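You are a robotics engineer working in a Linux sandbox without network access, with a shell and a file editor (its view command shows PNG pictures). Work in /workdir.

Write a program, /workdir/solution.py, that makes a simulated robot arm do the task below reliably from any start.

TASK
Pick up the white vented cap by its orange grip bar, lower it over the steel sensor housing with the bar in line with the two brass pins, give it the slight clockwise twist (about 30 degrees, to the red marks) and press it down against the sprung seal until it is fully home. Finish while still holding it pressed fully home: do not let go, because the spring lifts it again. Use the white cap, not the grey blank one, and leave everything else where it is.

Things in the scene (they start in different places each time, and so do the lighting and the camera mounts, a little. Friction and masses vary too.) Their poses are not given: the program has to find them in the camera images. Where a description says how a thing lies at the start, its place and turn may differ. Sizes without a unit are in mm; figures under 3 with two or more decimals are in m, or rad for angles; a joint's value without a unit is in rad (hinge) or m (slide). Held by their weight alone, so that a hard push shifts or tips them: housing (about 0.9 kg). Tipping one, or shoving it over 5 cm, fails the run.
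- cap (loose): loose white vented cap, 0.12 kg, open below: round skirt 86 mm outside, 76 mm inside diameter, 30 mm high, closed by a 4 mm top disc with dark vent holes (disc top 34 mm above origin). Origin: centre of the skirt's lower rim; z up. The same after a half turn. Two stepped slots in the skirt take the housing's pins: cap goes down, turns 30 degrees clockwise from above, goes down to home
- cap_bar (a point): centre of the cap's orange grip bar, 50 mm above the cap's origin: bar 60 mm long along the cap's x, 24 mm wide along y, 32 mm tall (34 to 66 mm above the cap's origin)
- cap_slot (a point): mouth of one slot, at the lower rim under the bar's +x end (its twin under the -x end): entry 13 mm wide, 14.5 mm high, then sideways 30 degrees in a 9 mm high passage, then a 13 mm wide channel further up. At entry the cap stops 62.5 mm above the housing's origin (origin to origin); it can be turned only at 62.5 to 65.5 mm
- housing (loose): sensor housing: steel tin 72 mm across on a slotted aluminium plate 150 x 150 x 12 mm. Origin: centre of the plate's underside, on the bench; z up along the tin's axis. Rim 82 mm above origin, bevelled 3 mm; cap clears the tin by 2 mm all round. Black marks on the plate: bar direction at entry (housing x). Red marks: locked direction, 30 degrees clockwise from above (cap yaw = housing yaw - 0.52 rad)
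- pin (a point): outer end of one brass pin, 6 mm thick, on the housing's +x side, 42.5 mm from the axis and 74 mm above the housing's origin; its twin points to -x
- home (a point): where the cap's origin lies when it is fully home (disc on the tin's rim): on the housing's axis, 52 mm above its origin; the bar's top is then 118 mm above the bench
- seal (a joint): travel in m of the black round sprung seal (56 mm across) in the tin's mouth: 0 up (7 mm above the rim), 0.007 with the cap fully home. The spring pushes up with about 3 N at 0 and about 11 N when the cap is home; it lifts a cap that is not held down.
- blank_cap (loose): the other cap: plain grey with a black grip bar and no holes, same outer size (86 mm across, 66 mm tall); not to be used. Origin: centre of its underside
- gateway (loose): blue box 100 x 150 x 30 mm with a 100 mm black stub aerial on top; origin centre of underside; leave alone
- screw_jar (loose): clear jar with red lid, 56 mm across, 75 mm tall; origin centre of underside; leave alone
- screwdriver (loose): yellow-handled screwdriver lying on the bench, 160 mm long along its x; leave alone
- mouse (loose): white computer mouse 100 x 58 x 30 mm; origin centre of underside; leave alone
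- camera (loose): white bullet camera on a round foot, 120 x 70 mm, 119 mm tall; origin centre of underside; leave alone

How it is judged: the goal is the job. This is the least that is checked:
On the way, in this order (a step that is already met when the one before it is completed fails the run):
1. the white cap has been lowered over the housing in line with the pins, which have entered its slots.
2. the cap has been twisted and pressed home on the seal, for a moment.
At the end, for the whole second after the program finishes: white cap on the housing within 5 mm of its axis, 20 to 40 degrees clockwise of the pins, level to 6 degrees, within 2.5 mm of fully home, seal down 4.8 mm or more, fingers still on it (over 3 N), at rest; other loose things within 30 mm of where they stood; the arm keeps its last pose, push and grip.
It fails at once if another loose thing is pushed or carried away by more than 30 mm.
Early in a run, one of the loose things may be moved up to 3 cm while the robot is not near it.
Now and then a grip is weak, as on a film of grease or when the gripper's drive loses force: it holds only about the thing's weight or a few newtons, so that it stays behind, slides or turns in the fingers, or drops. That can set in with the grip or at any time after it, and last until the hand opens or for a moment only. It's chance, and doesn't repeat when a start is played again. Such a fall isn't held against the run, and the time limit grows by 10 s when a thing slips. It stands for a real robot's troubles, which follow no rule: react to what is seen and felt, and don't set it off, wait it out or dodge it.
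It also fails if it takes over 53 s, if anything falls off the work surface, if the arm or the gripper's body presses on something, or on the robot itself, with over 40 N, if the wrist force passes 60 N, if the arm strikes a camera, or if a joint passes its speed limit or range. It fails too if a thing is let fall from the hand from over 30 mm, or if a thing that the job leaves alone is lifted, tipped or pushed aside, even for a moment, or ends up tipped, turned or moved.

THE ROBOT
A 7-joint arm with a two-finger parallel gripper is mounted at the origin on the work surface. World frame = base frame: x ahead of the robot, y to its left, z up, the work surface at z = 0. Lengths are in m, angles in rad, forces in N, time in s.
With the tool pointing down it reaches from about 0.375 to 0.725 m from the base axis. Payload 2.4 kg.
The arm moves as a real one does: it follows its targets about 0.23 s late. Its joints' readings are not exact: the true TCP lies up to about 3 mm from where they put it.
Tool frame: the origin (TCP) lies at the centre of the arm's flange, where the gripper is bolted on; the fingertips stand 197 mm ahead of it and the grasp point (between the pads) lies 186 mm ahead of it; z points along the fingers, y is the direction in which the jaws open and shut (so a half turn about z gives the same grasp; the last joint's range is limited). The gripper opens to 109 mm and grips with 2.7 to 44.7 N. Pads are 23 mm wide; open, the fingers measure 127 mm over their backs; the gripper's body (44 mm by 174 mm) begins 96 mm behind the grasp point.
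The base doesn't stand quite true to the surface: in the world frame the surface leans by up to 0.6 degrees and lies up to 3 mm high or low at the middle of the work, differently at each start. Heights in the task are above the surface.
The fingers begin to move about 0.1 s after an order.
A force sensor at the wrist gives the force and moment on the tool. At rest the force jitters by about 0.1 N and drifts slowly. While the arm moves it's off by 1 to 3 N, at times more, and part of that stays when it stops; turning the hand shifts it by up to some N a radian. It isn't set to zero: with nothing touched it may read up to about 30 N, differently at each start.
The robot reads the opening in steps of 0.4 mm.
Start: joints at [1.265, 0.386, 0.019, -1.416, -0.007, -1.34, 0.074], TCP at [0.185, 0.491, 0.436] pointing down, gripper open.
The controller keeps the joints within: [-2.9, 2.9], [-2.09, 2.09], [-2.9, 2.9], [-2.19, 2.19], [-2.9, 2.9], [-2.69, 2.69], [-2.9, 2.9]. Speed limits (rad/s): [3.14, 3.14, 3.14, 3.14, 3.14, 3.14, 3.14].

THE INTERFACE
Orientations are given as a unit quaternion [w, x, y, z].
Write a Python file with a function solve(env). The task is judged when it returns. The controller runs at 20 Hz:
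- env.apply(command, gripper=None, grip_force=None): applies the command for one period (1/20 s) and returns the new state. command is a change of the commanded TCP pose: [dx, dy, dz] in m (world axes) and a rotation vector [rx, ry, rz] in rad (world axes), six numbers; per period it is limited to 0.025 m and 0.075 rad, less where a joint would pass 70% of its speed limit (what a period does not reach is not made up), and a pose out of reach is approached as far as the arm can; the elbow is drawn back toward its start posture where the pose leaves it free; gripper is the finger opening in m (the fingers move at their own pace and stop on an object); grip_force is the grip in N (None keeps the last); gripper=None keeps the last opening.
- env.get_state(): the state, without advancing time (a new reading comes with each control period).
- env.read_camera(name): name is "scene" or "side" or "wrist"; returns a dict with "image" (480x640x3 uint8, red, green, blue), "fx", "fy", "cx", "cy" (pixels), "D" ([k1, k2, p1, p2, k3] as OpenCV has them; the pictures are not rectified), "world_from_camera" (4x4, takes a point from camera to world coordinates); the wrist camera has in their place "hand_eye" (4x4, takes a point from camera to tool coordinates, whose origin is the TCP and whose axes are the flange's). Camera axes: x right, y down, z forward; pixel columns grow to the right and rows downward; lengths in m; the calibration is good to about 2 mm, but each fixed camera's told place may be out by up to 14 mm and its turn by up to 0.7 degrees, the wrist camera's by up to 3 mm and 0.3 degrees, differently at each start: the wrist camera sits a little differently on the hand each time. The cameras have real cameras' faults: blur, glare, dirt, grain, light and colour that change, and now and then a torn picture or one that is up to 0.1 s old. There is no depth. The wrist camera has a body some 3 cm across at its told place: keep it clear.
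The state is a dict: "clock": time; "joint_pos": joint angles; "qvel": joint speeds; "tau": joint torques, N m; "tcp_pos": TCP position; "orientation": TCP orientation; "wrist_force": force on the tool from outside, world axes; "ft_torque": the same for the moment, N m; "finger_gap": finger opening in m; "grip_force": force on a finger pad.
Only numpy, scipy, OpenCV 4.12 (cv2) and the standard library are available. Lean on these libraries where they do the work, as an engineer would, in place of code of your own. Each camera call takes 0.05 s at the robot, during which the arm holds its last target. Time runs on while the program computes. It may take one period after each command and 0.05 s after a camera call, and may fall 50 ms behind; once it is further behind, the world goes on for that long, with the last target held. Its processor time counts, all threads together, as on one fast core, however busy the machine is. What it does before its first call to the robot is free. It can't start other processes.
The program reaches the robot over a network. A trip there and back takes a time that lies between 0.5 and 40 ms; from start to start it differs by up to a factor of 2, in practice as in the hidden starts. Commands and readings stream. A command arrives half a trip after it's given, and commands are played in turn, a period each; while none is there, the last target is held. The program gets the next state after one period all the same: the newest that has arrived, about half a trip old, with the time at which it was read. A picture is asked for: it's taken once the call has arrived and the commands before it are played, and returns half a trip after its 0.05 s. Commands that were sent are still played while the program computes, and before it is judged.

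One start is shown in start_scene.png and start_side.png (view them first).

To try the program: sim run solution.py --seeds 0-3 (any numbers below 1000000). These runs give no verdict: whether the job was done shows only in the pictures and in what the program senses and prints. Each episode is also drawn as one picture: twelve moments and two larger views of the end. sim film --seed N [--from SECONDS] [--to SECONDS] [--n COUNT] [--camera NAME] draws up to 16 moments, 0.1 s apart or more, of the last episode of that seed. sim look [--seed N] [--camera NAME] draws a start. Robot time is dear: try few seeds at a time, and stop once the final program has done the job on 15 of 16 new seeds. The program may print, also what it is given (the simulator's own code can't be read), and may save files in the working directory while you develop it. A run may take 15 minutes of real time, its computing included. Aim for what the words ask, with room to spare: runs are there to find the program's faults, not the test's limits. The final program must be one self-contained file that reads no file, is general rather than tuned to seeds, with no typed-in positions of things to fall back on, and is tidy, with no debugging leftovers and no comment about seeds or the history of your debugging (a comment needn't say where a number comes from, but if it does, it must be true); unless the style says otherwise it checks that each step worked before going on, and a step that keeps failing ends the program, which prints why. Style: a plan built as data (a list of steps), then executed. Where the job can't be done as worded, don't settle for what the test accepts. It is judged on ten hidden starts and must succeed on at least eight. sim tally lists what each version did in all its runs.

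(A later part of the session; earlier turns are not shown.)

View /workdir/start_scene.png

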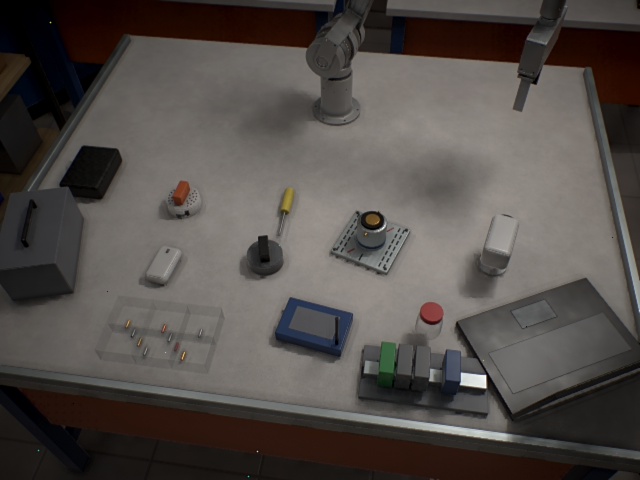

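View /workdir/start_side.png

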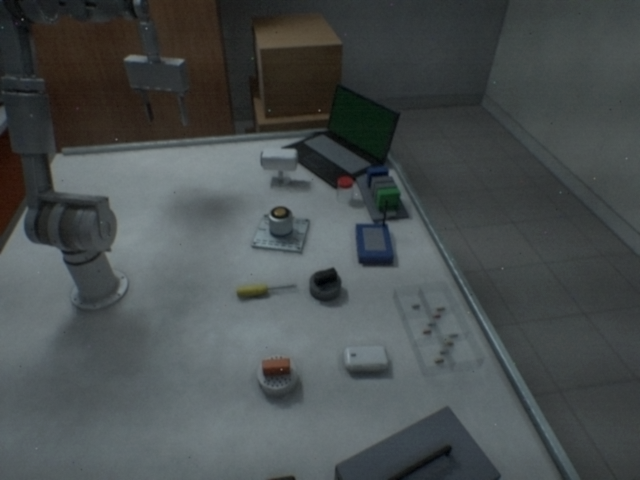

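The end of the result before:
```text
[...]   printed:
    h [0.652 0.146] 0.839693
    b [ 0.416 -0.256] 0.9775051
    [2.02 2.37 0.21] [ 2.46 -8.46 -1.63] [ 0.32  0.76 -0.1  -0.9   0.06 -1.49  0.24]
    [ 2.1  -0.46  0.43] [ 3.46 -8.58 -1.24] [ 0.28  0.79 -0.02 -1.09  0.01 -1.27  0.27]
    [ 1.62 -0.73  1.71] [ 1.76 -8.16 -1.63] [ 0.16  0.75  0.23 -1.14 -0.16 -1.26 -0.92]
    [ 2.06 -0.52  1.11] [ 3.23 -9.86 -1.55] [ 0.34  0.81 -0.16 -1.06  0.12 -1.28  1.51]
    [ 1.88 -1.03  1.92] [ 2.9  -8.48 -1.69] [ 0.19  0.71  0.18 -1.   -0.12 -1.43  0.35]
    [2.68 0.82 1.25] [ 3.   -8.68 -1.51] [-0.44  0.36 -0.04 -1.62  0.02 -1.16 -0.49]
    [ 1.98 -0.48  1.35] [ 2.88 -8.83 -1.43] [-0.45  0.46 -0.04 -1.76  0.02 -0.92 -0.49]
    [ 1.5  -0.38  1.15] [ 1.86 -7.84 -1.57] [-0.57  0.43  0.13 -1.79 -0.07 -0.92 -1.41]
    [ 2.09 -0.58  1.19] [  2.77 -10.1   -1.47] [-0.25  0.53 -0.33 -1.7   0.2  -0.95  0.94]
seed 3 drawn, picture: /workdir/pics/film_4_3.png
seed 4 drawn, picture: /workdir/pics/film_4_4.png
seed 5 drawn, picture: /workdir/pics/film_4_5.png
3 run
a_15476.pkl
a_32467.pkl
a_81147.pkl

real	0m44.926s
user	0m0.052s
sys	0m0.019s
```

```bash
cd /workdir; python3 -c "
import cv2,numpy as np,pickle,glob
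for k,f in enumerate(sorted(glob.glob('data/a_*'))):
  L,t=pickle.load(open(f,'rb')); I=[c['image'][...,::-1] for c in L[2:]]
  print(L[2]['hand_eye'],L[2]['fx'])
  cv2.imwrite(f'm{k}.png',np.vstack([np.hstack(I[i:i+3]) for i in (0,3,6)]))"
```

View /workdir/m0.png

View /workdir/m1.png

View /workdir/m2.png

```text
[[-2.74369262e-04 -9.67702236e-01 -2.52095828e-01  7.47577247e-02]
 [ 9.99999962e-01 -2.68945113e-04 -5.59726213e-05 -1.86125818e-02]
 [-1.36351102e-05 -2.52095834e-01  9.67702274e-01  2.17370541e-02]
 [ 0.00000000e+00  0.00000000e+00  0.00000000e+00  1.00000000e+00]] 268.52
[[-2.74369262e-04 -9.67702236e-01 -2.52095828e-01  7.47602719e-02]
 [ 9.99999962e-01 -2.68945113e-04 -5.59726213e-05 -1.86070074e-02]
 [-1.36351102e-05 -2.52095834e-01  9.67702274e-01  2.17362778e-02]
 [ 0.00000000e+00  0.00000000e+00  0.00000000e+00  1.00000000e+00]] 268.52
[[-2.74369262e-04 -9.67702236e-01 -2.52095828e-01  7.47602964e-02]
 [ 9.99999962e-01 -2.68945113e-04 -5.59726213e-05 -1.86081719e-02]
 [-1.36351102e-05 -2.52095834e-01  9.67702274e-01  2.17363077e-02]
 [ 0.00000000e+00  0.00000000e+00  0.00000000e+00  1.00000000e+00]] 268.52
```

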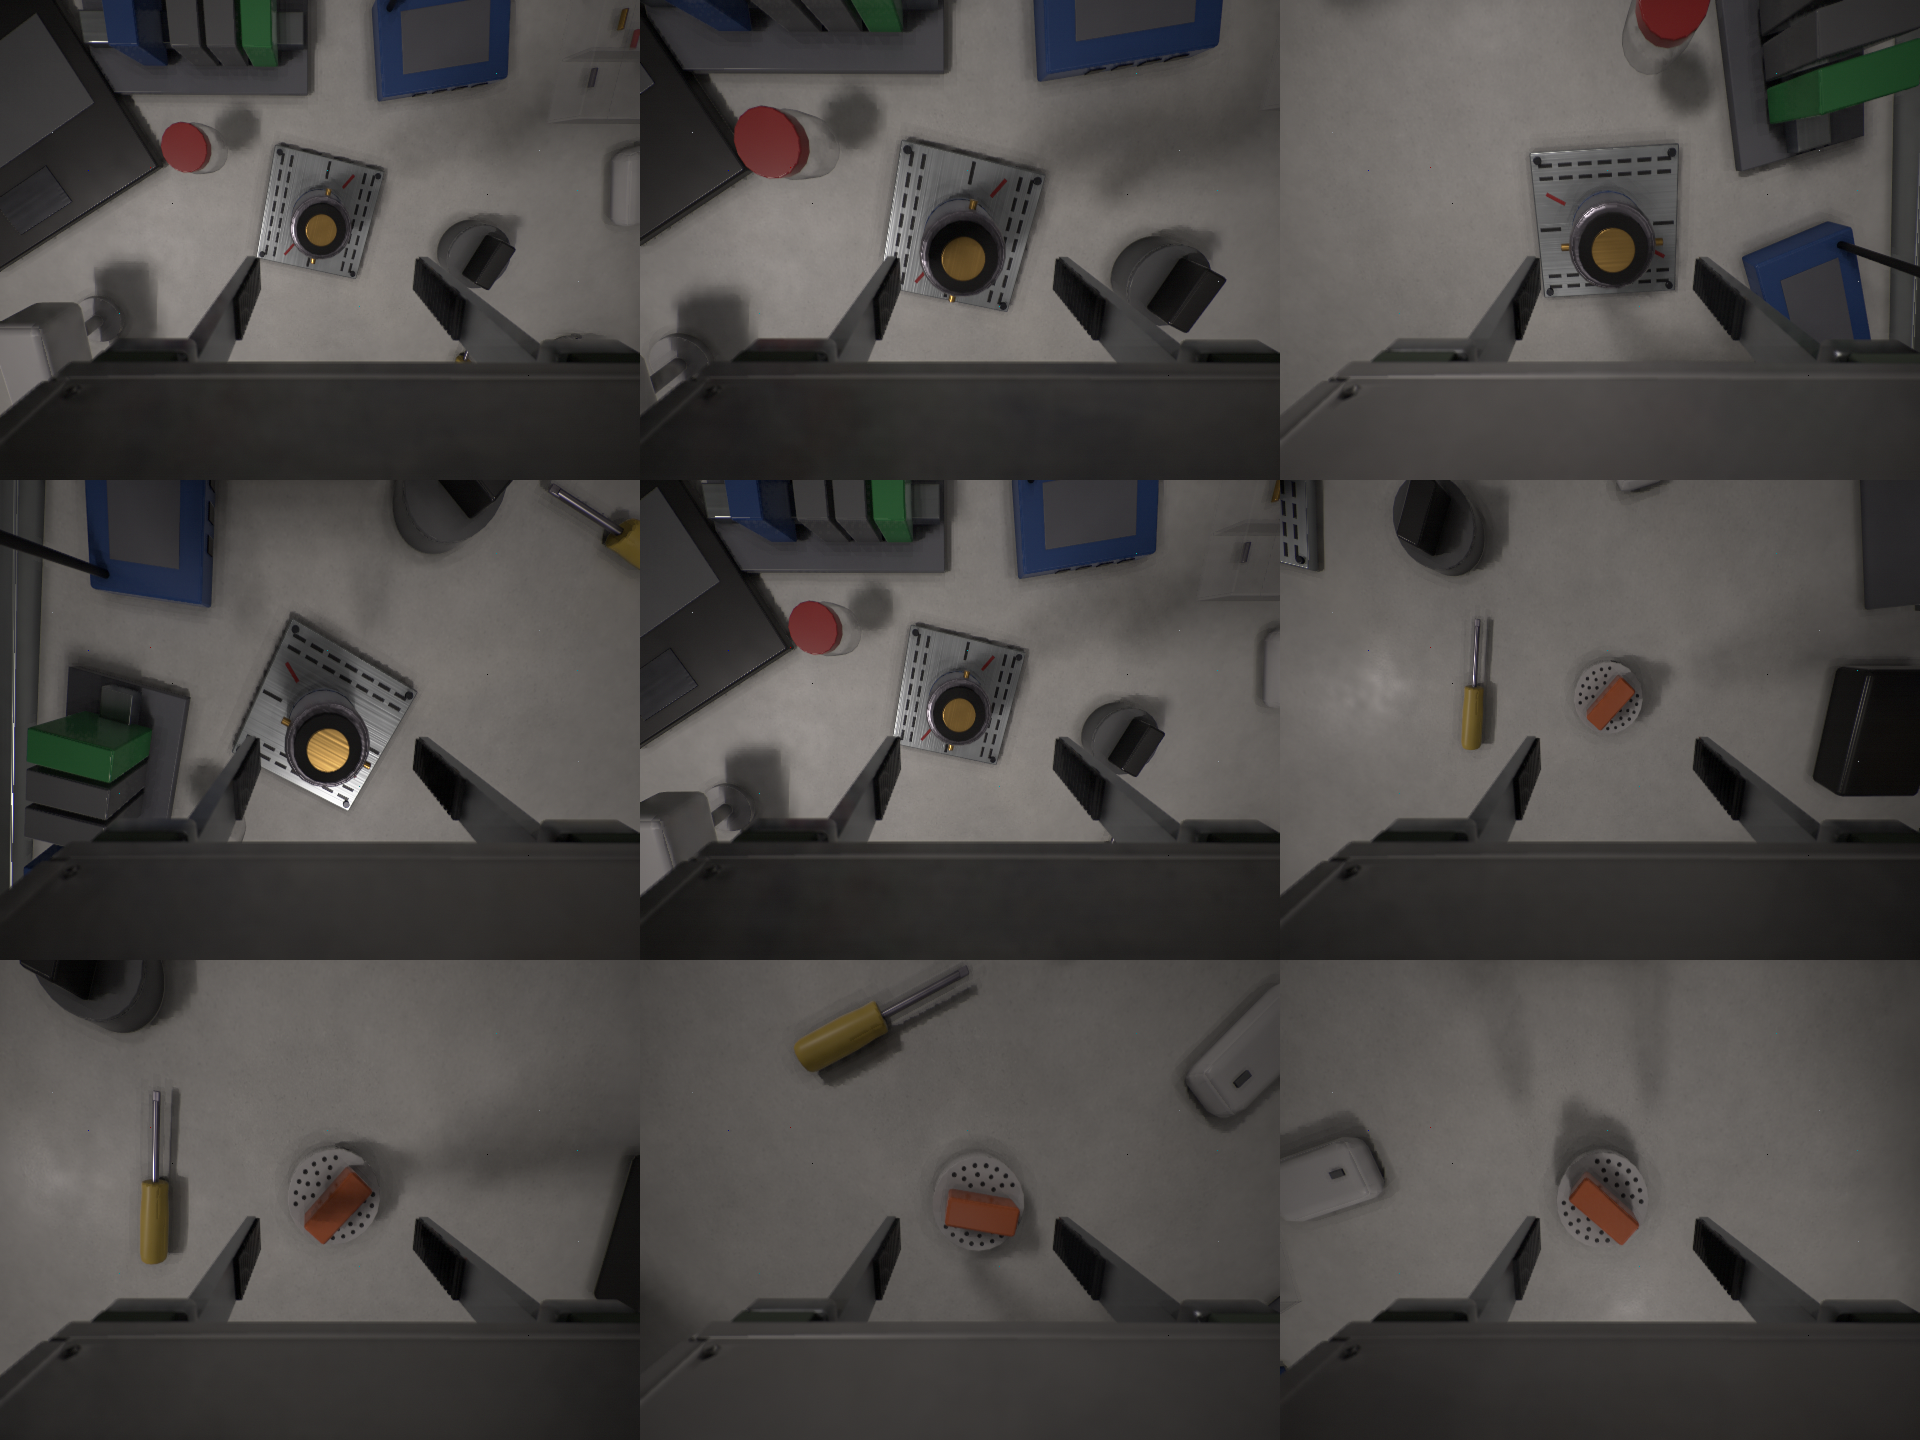

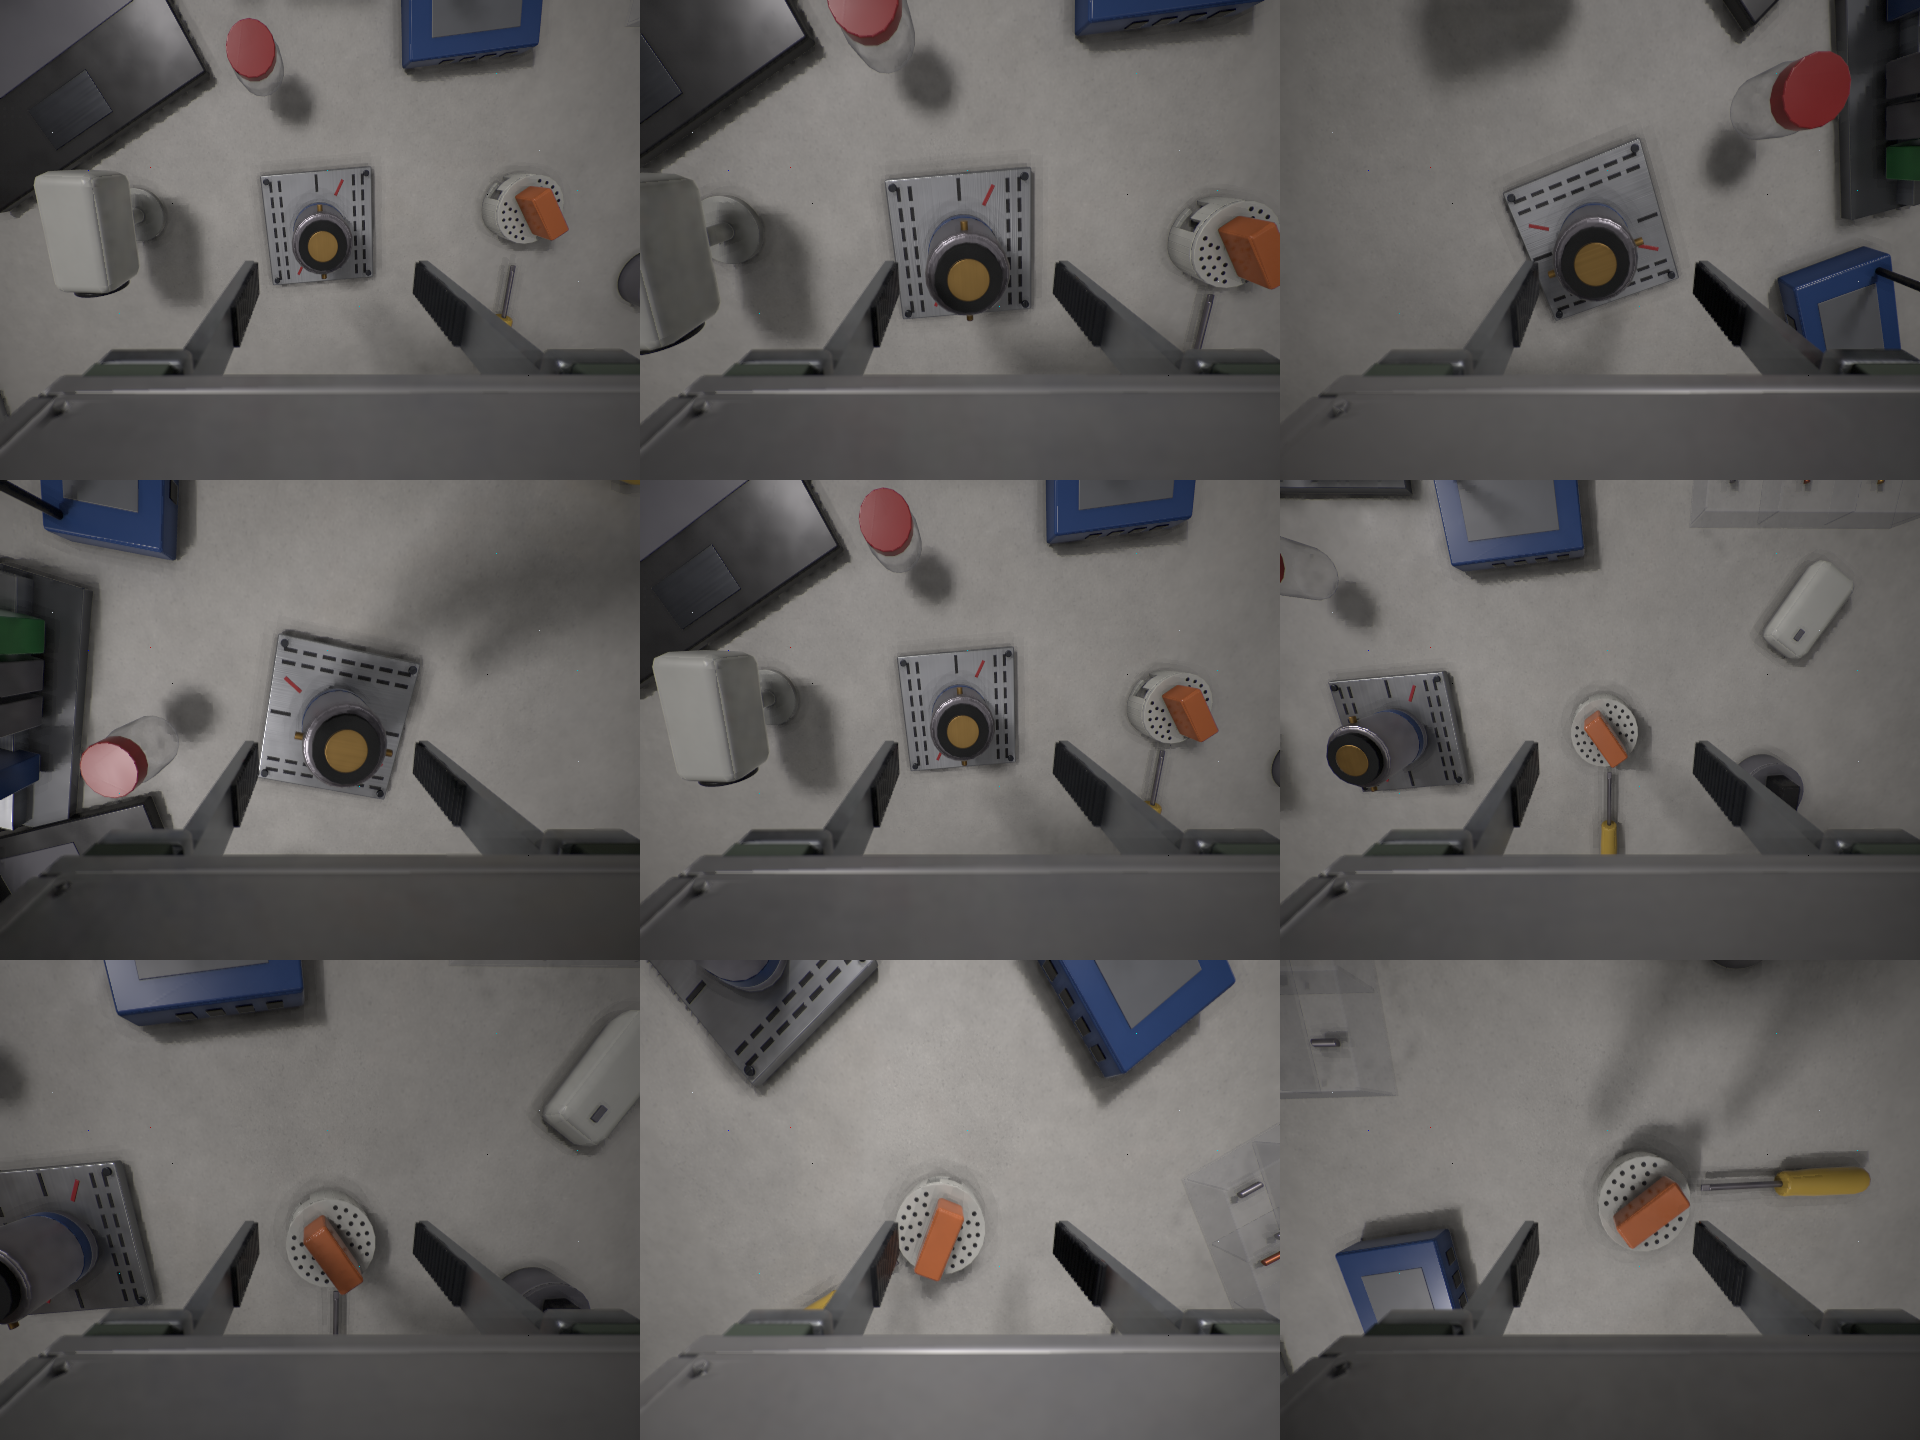

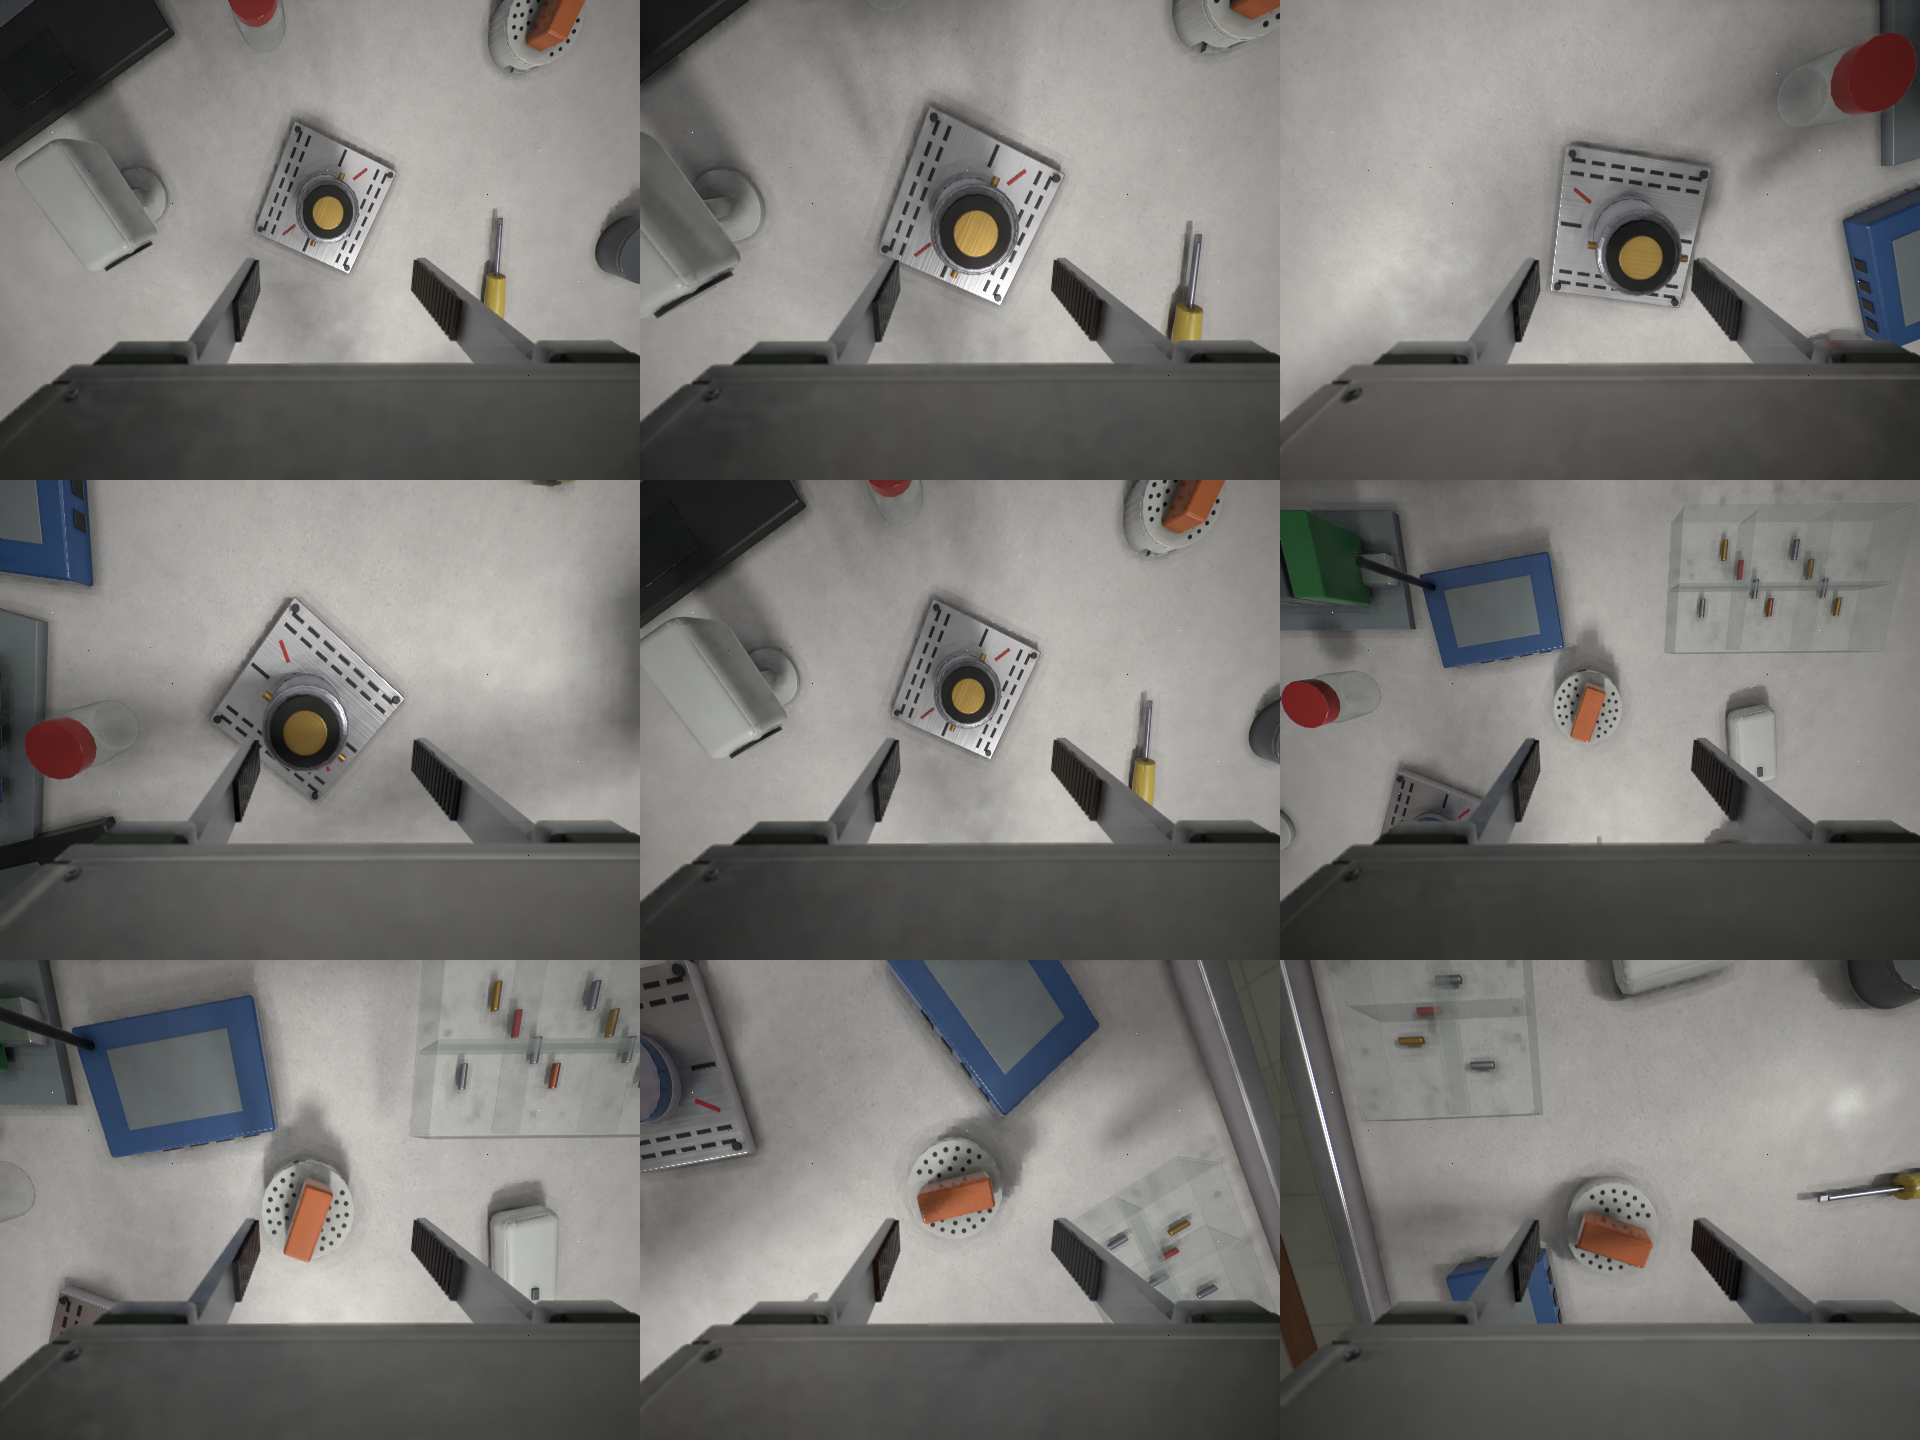

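```bash
cd /workdir; cat > an.py <<'E'
import cv2,numpy as np,pickle,glob
from scipy.spatial.transform import Rotation as Rot
def TT(c):
    s=c['state'];T=np.eye(4);T[:3,:3]=Rot.from_quat(np.roll(s['orientation'],-1)).as_matrix();T[:3,3]=s['tcp_pos'];return T@c['hand_eye']
def rect(c,z,ctr,h,s):
    T=TT(c);a=np.arange(-h,h,s)
    X,Y=np.meshgrid(ctr[0]+a,ctr[1]-a)
    P=(np.stack([X,Y,np.full_like(X,z)],-1)-T[:3,3])@T[:3,:3]
    u=P[...,0]/P[...,2]*c['fx']+c['cx'];v=P[...,1]/P[...,2]*c['fy']+c['cy']
    return cv2.remap(c['image'],u.astype('f4'),v.astype('f4'),cv2.INTER_CUBIC)[:600,:600,::-1]
if __name__=='__main__':
  rows=[]
  for f in sorted(glob.glob('data/a_*')):
    L,t=pickle.load(open(f,'rb'));D={c['tag']:c for c in L}
    p=lambda k:D[k]['state']['tcp_pos']
    rows.append(np.hstack([rect(D['h_lo'],.089,p('h_lo'),.06,.0002),rect(D['h_lo'],.012,p('h_lo'),.12,.0004),rect(D['b_lo'],.034,p('b_lo'),.06,.0002)]))
  cv2.imwrite('m.png',np.vstack(rows))
  for c,s in t[:75]: print(s['clock'],np.round(c*1e3,1),np.round(s['tcp_pos']*1e3,1),np.round(s['wrist_force'],2),np.round(s['ft_torque'],3))
E
python3 an.py
```

View /workdir/m.png

```text
0.2417 [183.6 492.6 434.2] [183.1 493.1 434.3] [-8.21 -0.69 -2.33] [ 0.008  0.26  -0.1  ]
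0.2917 [185.  491.1 434.1] [183.1 493.  434.3] [-8.07 -0.83 -2.54] [ 0.001  0.249 -0.091]
0.3417 [187.5 488.8 433.8] [183.1 493.  434.3] [-7.92 -0.87 -2.46] [ 0.01   0.247 -0.093]
0.3917 [190.8 485.5 433.5] [183.3 492.9 434.3] [-8.9  -0.66 -2.59] [ 0.022  0.284 -0.096]
0.4417 [195.1 481.3 433. ] [184.5 492.3 434.5] [-8.43  0.08 -2.3 ] [ 0.042  0.273 -0.089]
0.4917 [200.4 476.3 432.4] [186.6 490.6 434.6] [-8.05  0.27 -2.53] [ 0.038  0.263 -0.091]
0.5417 [206.4 470.4 431.8] [189.3 488.  434.6] [-8.82 -0.14 -2.94] [ 0.038  0.274 -0.091]
0.5917 [213.3 463.7 431. ] [192.8 484.6 434.4] [-8.81  0.21 -2.48] [ 0.042  0.269 -0.086]
0.6417 [221.  456.3 430.2] [197.1 480.4 434.1] [-8.31 -0.63 -2.12] [ 0.044  0.274 -0.088]
0.6917 [229.5 448.1 429.3] [202.3 475.5 433.7] [-8.71 -0.38 -1.95] [ 0.05   0.272 -0.09 ]
0.7417 [238.6 439.2 428.3] [208.2 469.8 433.2] [-8.64 -0.08 -2.45] [ 0.044  0.265 -0.088]
0.7917 [248.4 429.8 427.2] [214.9 463.4 432.6] [-8.19 -0.1  -1.52] [ 0.043  0.282 -0.095]
0.8417 [258.7 419.7 426.1] [222.4 456.3 431.9] [-7.72  0.46 -2.33] [ 0.044  0.273 -0.092]
0.8917 [269.6 409.2 424.9] [230.5 448.6 431.1] [-7.27  0.83 -2.45] [ 0.047  0.26  -0.093]
0.9417 [280.9 398.3 423.7] [239.4 440.2 430.2] [-8.    1.15 -3.53] [ 0.045  0.269 -0.095]
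0.9917 [292.6 387.  422.5] [248.9 431.2 429.2] [-8.96 -1.25 -3.49] [ 0.047  0.263 -0.092]
1.0417 [304.5 375.4 421.2] [258.9 421.7 428.2] [-8.46  0.58 -2.55] [ 0.035  0.265 -0.09 ]
1.0917 [316.8 363.5 419.8] [269.4 411.7 427.1] [-7.41  1.23 -0.55] [ 0.04   0.265 -0.095]
1.1417 [329.1 351.6 418.5] [280.4 401.3 425.9] [-8.78  1.07 -2.13] [ 0.047  0.267 -0.095]
1.1917 [341.5 339.5 417.2] [291.8 390.4 424.7] [-9.32  0.93 -2.93] [ 0.045  0.25  -0.091]
1.2417 [354.  327.5 415.8] [303.4 379.3 423.5] [-7.35 -0.21 -2.19] [ 0.041  0.248 -0.096]
1.2917 [366.3 315.5 414.5] [315.2 367.7 422.7] [-7.9   1.35 -3.06] [ 0.044  0.253 -0.092]
1.3417 [378.5 303.7 413.1] [327.1 355.8 422.2] [-6.79 -0.01 -2.08] [ 0.039  0.25  -0.093]
1.3917 [390.5 292.1 411.9] [339.2 343.8 421.3] [-7.71  1.3  -4.82] [ 0.036  0.249 -0.092]
1.4417 [402.2 280.8 410.6] [351.2 331.9 420. ] [-5.98  0.65 -3.45] [ 0.051  0.243 -0.098]
1.4917 [413.5 269.8 409.4] [362.9 319.7 418. ] [-7.22  0.55 -5.73] [ 0.04   0.246 -0.091]
1.5417 [424.3 259.3 408.2] [374.4 307.7 416.4] [-7.94 -0.89 -3.7 ] [ 0.039  0.235 -0.092]
1.5917 [434.7 249.3 407.1] [385.9 296.  415. ] [-8.44 -0.35 -2.55] [ 0.049  0.232 -0.092]
1.6417 [444.5 239.8 406. ] [397.5 284.9 413.8] [-8.61 -0.21 -1.84] [ 0.044  0.222 -0.087]
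1.6917 [453.6 231.  405. ] [408.8 274.  412.6] [-9.22 -0.19 -2.4 ] [ 0.05   0.224 -0.088]
1.7417 [462.  222.8 404.1] [419.8 263.3 411.5] [-8.13  0.19 -3.47] [ 0.042  0.221 -0.084]
1.7917 [469.7 215.3 403.3] [430.5 252.9 410.4] [-6.87  0.86 -3.04] [ 0.05   0.22  -0.082]
1.8417 [476.6 208.6 402.5] [440.6 242.5 409.3] [-6.78  0.76 -2.04] [ 0.04   0.219 -0.078]
1.8917 [482.7 202.7 401.9] [450.1 232.5 408.4] [-5.91  0.1  -2.42] [-0.055  0.177 -0.075]
1.9417 [487.9 197.7 401.3] [458.5 224.1 407.5] [-8.05 -0.27 -1.44] [ 0.04   0.216 -0.079]
1.9917 [492.2 193.5 400.8] [466.2 216.4 406.6] [-7.75  0.77 -1.59] [ 0.029  0.203 -0.07 ]
2.0417 [495.6 190.2 400.5] [473.2 209.3 405.8] [-7.84  0.48 -1.84] [ 0.038  0.203 -0.077]
2.0917 [498.  187.9 400.2] [479.4 202.9 405.1] [-8.06  0.41 -1.86] [ 0.037  0.205 -0.072]
2.1417 [499.5 186.5 400.1] [484.9 197.2 404.5] [-8.31  2.7  -2.33] [ 0.047  0.208 -0.079]
2.1917 [500. 186. 400.] [489.6 192.2 404.1] [-7.79  0.28 -2.1 ] [ 0.008  0.202 -0.071]
2.2417 [500. 186. 400.] [493.4 188.8 403.7] [-8.01  0.54 -2.45] [ 0.02  0.19 -0.07]
2.2917 [500. 186. 400.] [496.1 186.8 403.2] [-7.96  1.31 -2.47] [ 0.037  0.207 -0.071]
2.3417 [500. 186. 400.] [498.1 185.6 402.7] [-7.84  0.99 -2.38] [ 0.046  0.21  -0.068]
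2.3917 [500. 186. 400.] [499.4 185.  402.4] [-7.75  0.95 -2.63] [ 0.043  0.21  -0.068]
2.4417 [500. 186. 400.] [500.3 184.6 402.1] [-7.95  0.9  -2.32] [ 0.047  0.211 -0.065]
2.4917 [500. 186. 400.] [500.9 184.5 402. ] [-7.87  0.98 -2.35] [ 0.057  0.219 -0.067]
2.5417 [500. 186. 400.] [501.4 184.5 401.8] [-8.19  1.29 -2.35] [ 0.062  0.22  -0.069]
2.5917 [500. 186. 400.] [501.7 184.6 401.4] [-8.3   1.22 -2.42] [ 0.061  0.222 -0.073]
2.6417 [500. 186. 400.] [502.  184.7 401.1] [-8.32  1.28 -2.03] [ 0.054  0.228 -0.07 ]
2.6917 [500. 186. 400.] [502.3 184.8 400.9] [-8.19  1.23 -2.19] [ 0.061  0.231 -0.07 ]
2.7417 [500. 186. 400.] [502.7 184.9 400.6] [-8.43  1.45 -2.43] [ 0.061  0.222 -0.078]
2.7917 [500. 186. 400.] [502.9 185.  400.6] [-8.28  1.38 -2.39] [ 0.061  0.221 -0.068]
2.8417 [500. 186. 400.] [503.1 185.1 400.9] [-7.62  1.53 -2.37] [ 0.068  0.202 -0.072]
2.8917 [500. 186. 400.] [503.  184.9 401.1] [-7.97  1.33 -2.15] [ 0.058  0.22  -0.069]
3.0083 [500.  186.  399.1] [502.7 184.6 401.4] [-8.    1.34 -2.48] [ 0.057  0.222 -0.068]
3.0583 [500.  186.  396.6] [502.6 184.5 401.4] [-8.03  0.98 -2.34] [ 0.046  0.217 -0.068]
3.1083 [500.  186.  392.4] [502.6 184.4 401.2] [-8.11  1.12 -2.12] [ 0.046  0.226 -0.064]
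3.1583 [500.  186.  386.8] [502.5 184.3 400.5] [-7.97  0.88 -1.79] [ 0.062  0.22  -0.068]
3.2083 [500. 186. 380.] [502.4 184.3 398.9] [-7.16  1.35 -1.98] [ 0.057  0.215 -0.059]
3.2583 [500.  186.  372.2] [502.2 184.2 396.8] [-7.35  0.86 -2.55] [ 0.053  0.216 -0.059]
3.3083 [500.  186.  363.8] [502.  184.  393.9] [-7.46  0.66 -1.01] [ 0.049  0.211 -0.059]
3.3583 [500. 186. 355.] [501.8 184.  389.2] [-7.41  1.22 -1.22] [ 0.05   0.215 -0.063]
3.4083 [500.  186.  346.2] [501.6 184.1 383.1] [-7.21  0.95 -1.75] [ 0.047  0.215 -0.064]
3.4583 [500.  186.  337.8] [501.6 184.2 376.2] [-6.96  0.45 -2.7 ] [ 0.052  0.224 -0.066]
3.5083 [500. 186. 330.] [501.6 184.3 368.7] [-8.38  1.21 -1.22] [ 0.048  0.216 -0.06 ]
3.5583 [500.  186.  323.2] [501.7 184.5 360.9] [-7.49  1.07 -1.87] [ 0.062  0.213 -0.067]
3.6083 [500.  186.  317.6] [501.7 184.7 353. ] [-7.59  2.71 -2.23] [ 0.051  0.211 -0.062]
3.6583 [500.  186.  313.4] [501.7 184.8 345.4] [-8.31  1.6  -3.59] [ 0.058  0.211 -0.068]
3.7083 [500.  186.  310.9] [501.6 184.9 338.2] [-7.88  1.49 -1.99] [ 0.053  0.217 -0.068]
3.7583 [500. 186. 310.] [501.6 185.  331.8] [-8.02  1.59 -2.45] [ 0.062  0.225 -0.069]
3.8083 [500. 186. 310.] [501.5 185.  326.4] [-8.14  0.6  -2.6 ] [ 0.049  0.224 -0.068]
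3.8583 [500. 186. 310.] [501.6 184.9 322. ] [-8.11  0.99 -2.62] [ 0.064  0.218 -0.068]
3.9083 [500. 186. 310.] [501.7 184.8 318.8] [-8.39  0.95 -3.35] [ 0.062  0.213 -0.069]
3.9583 [500. 186. 310.] [501.8 184.7 316.5] [-8.27  0.77 -2.93] [ 0.056  0.225 -0.064]
4.0083 [500. 186. 310.] [501.9 184.5 315. ] [-8.06  0.85 -2.87] [ 0.055  0.217 -0.062]
```

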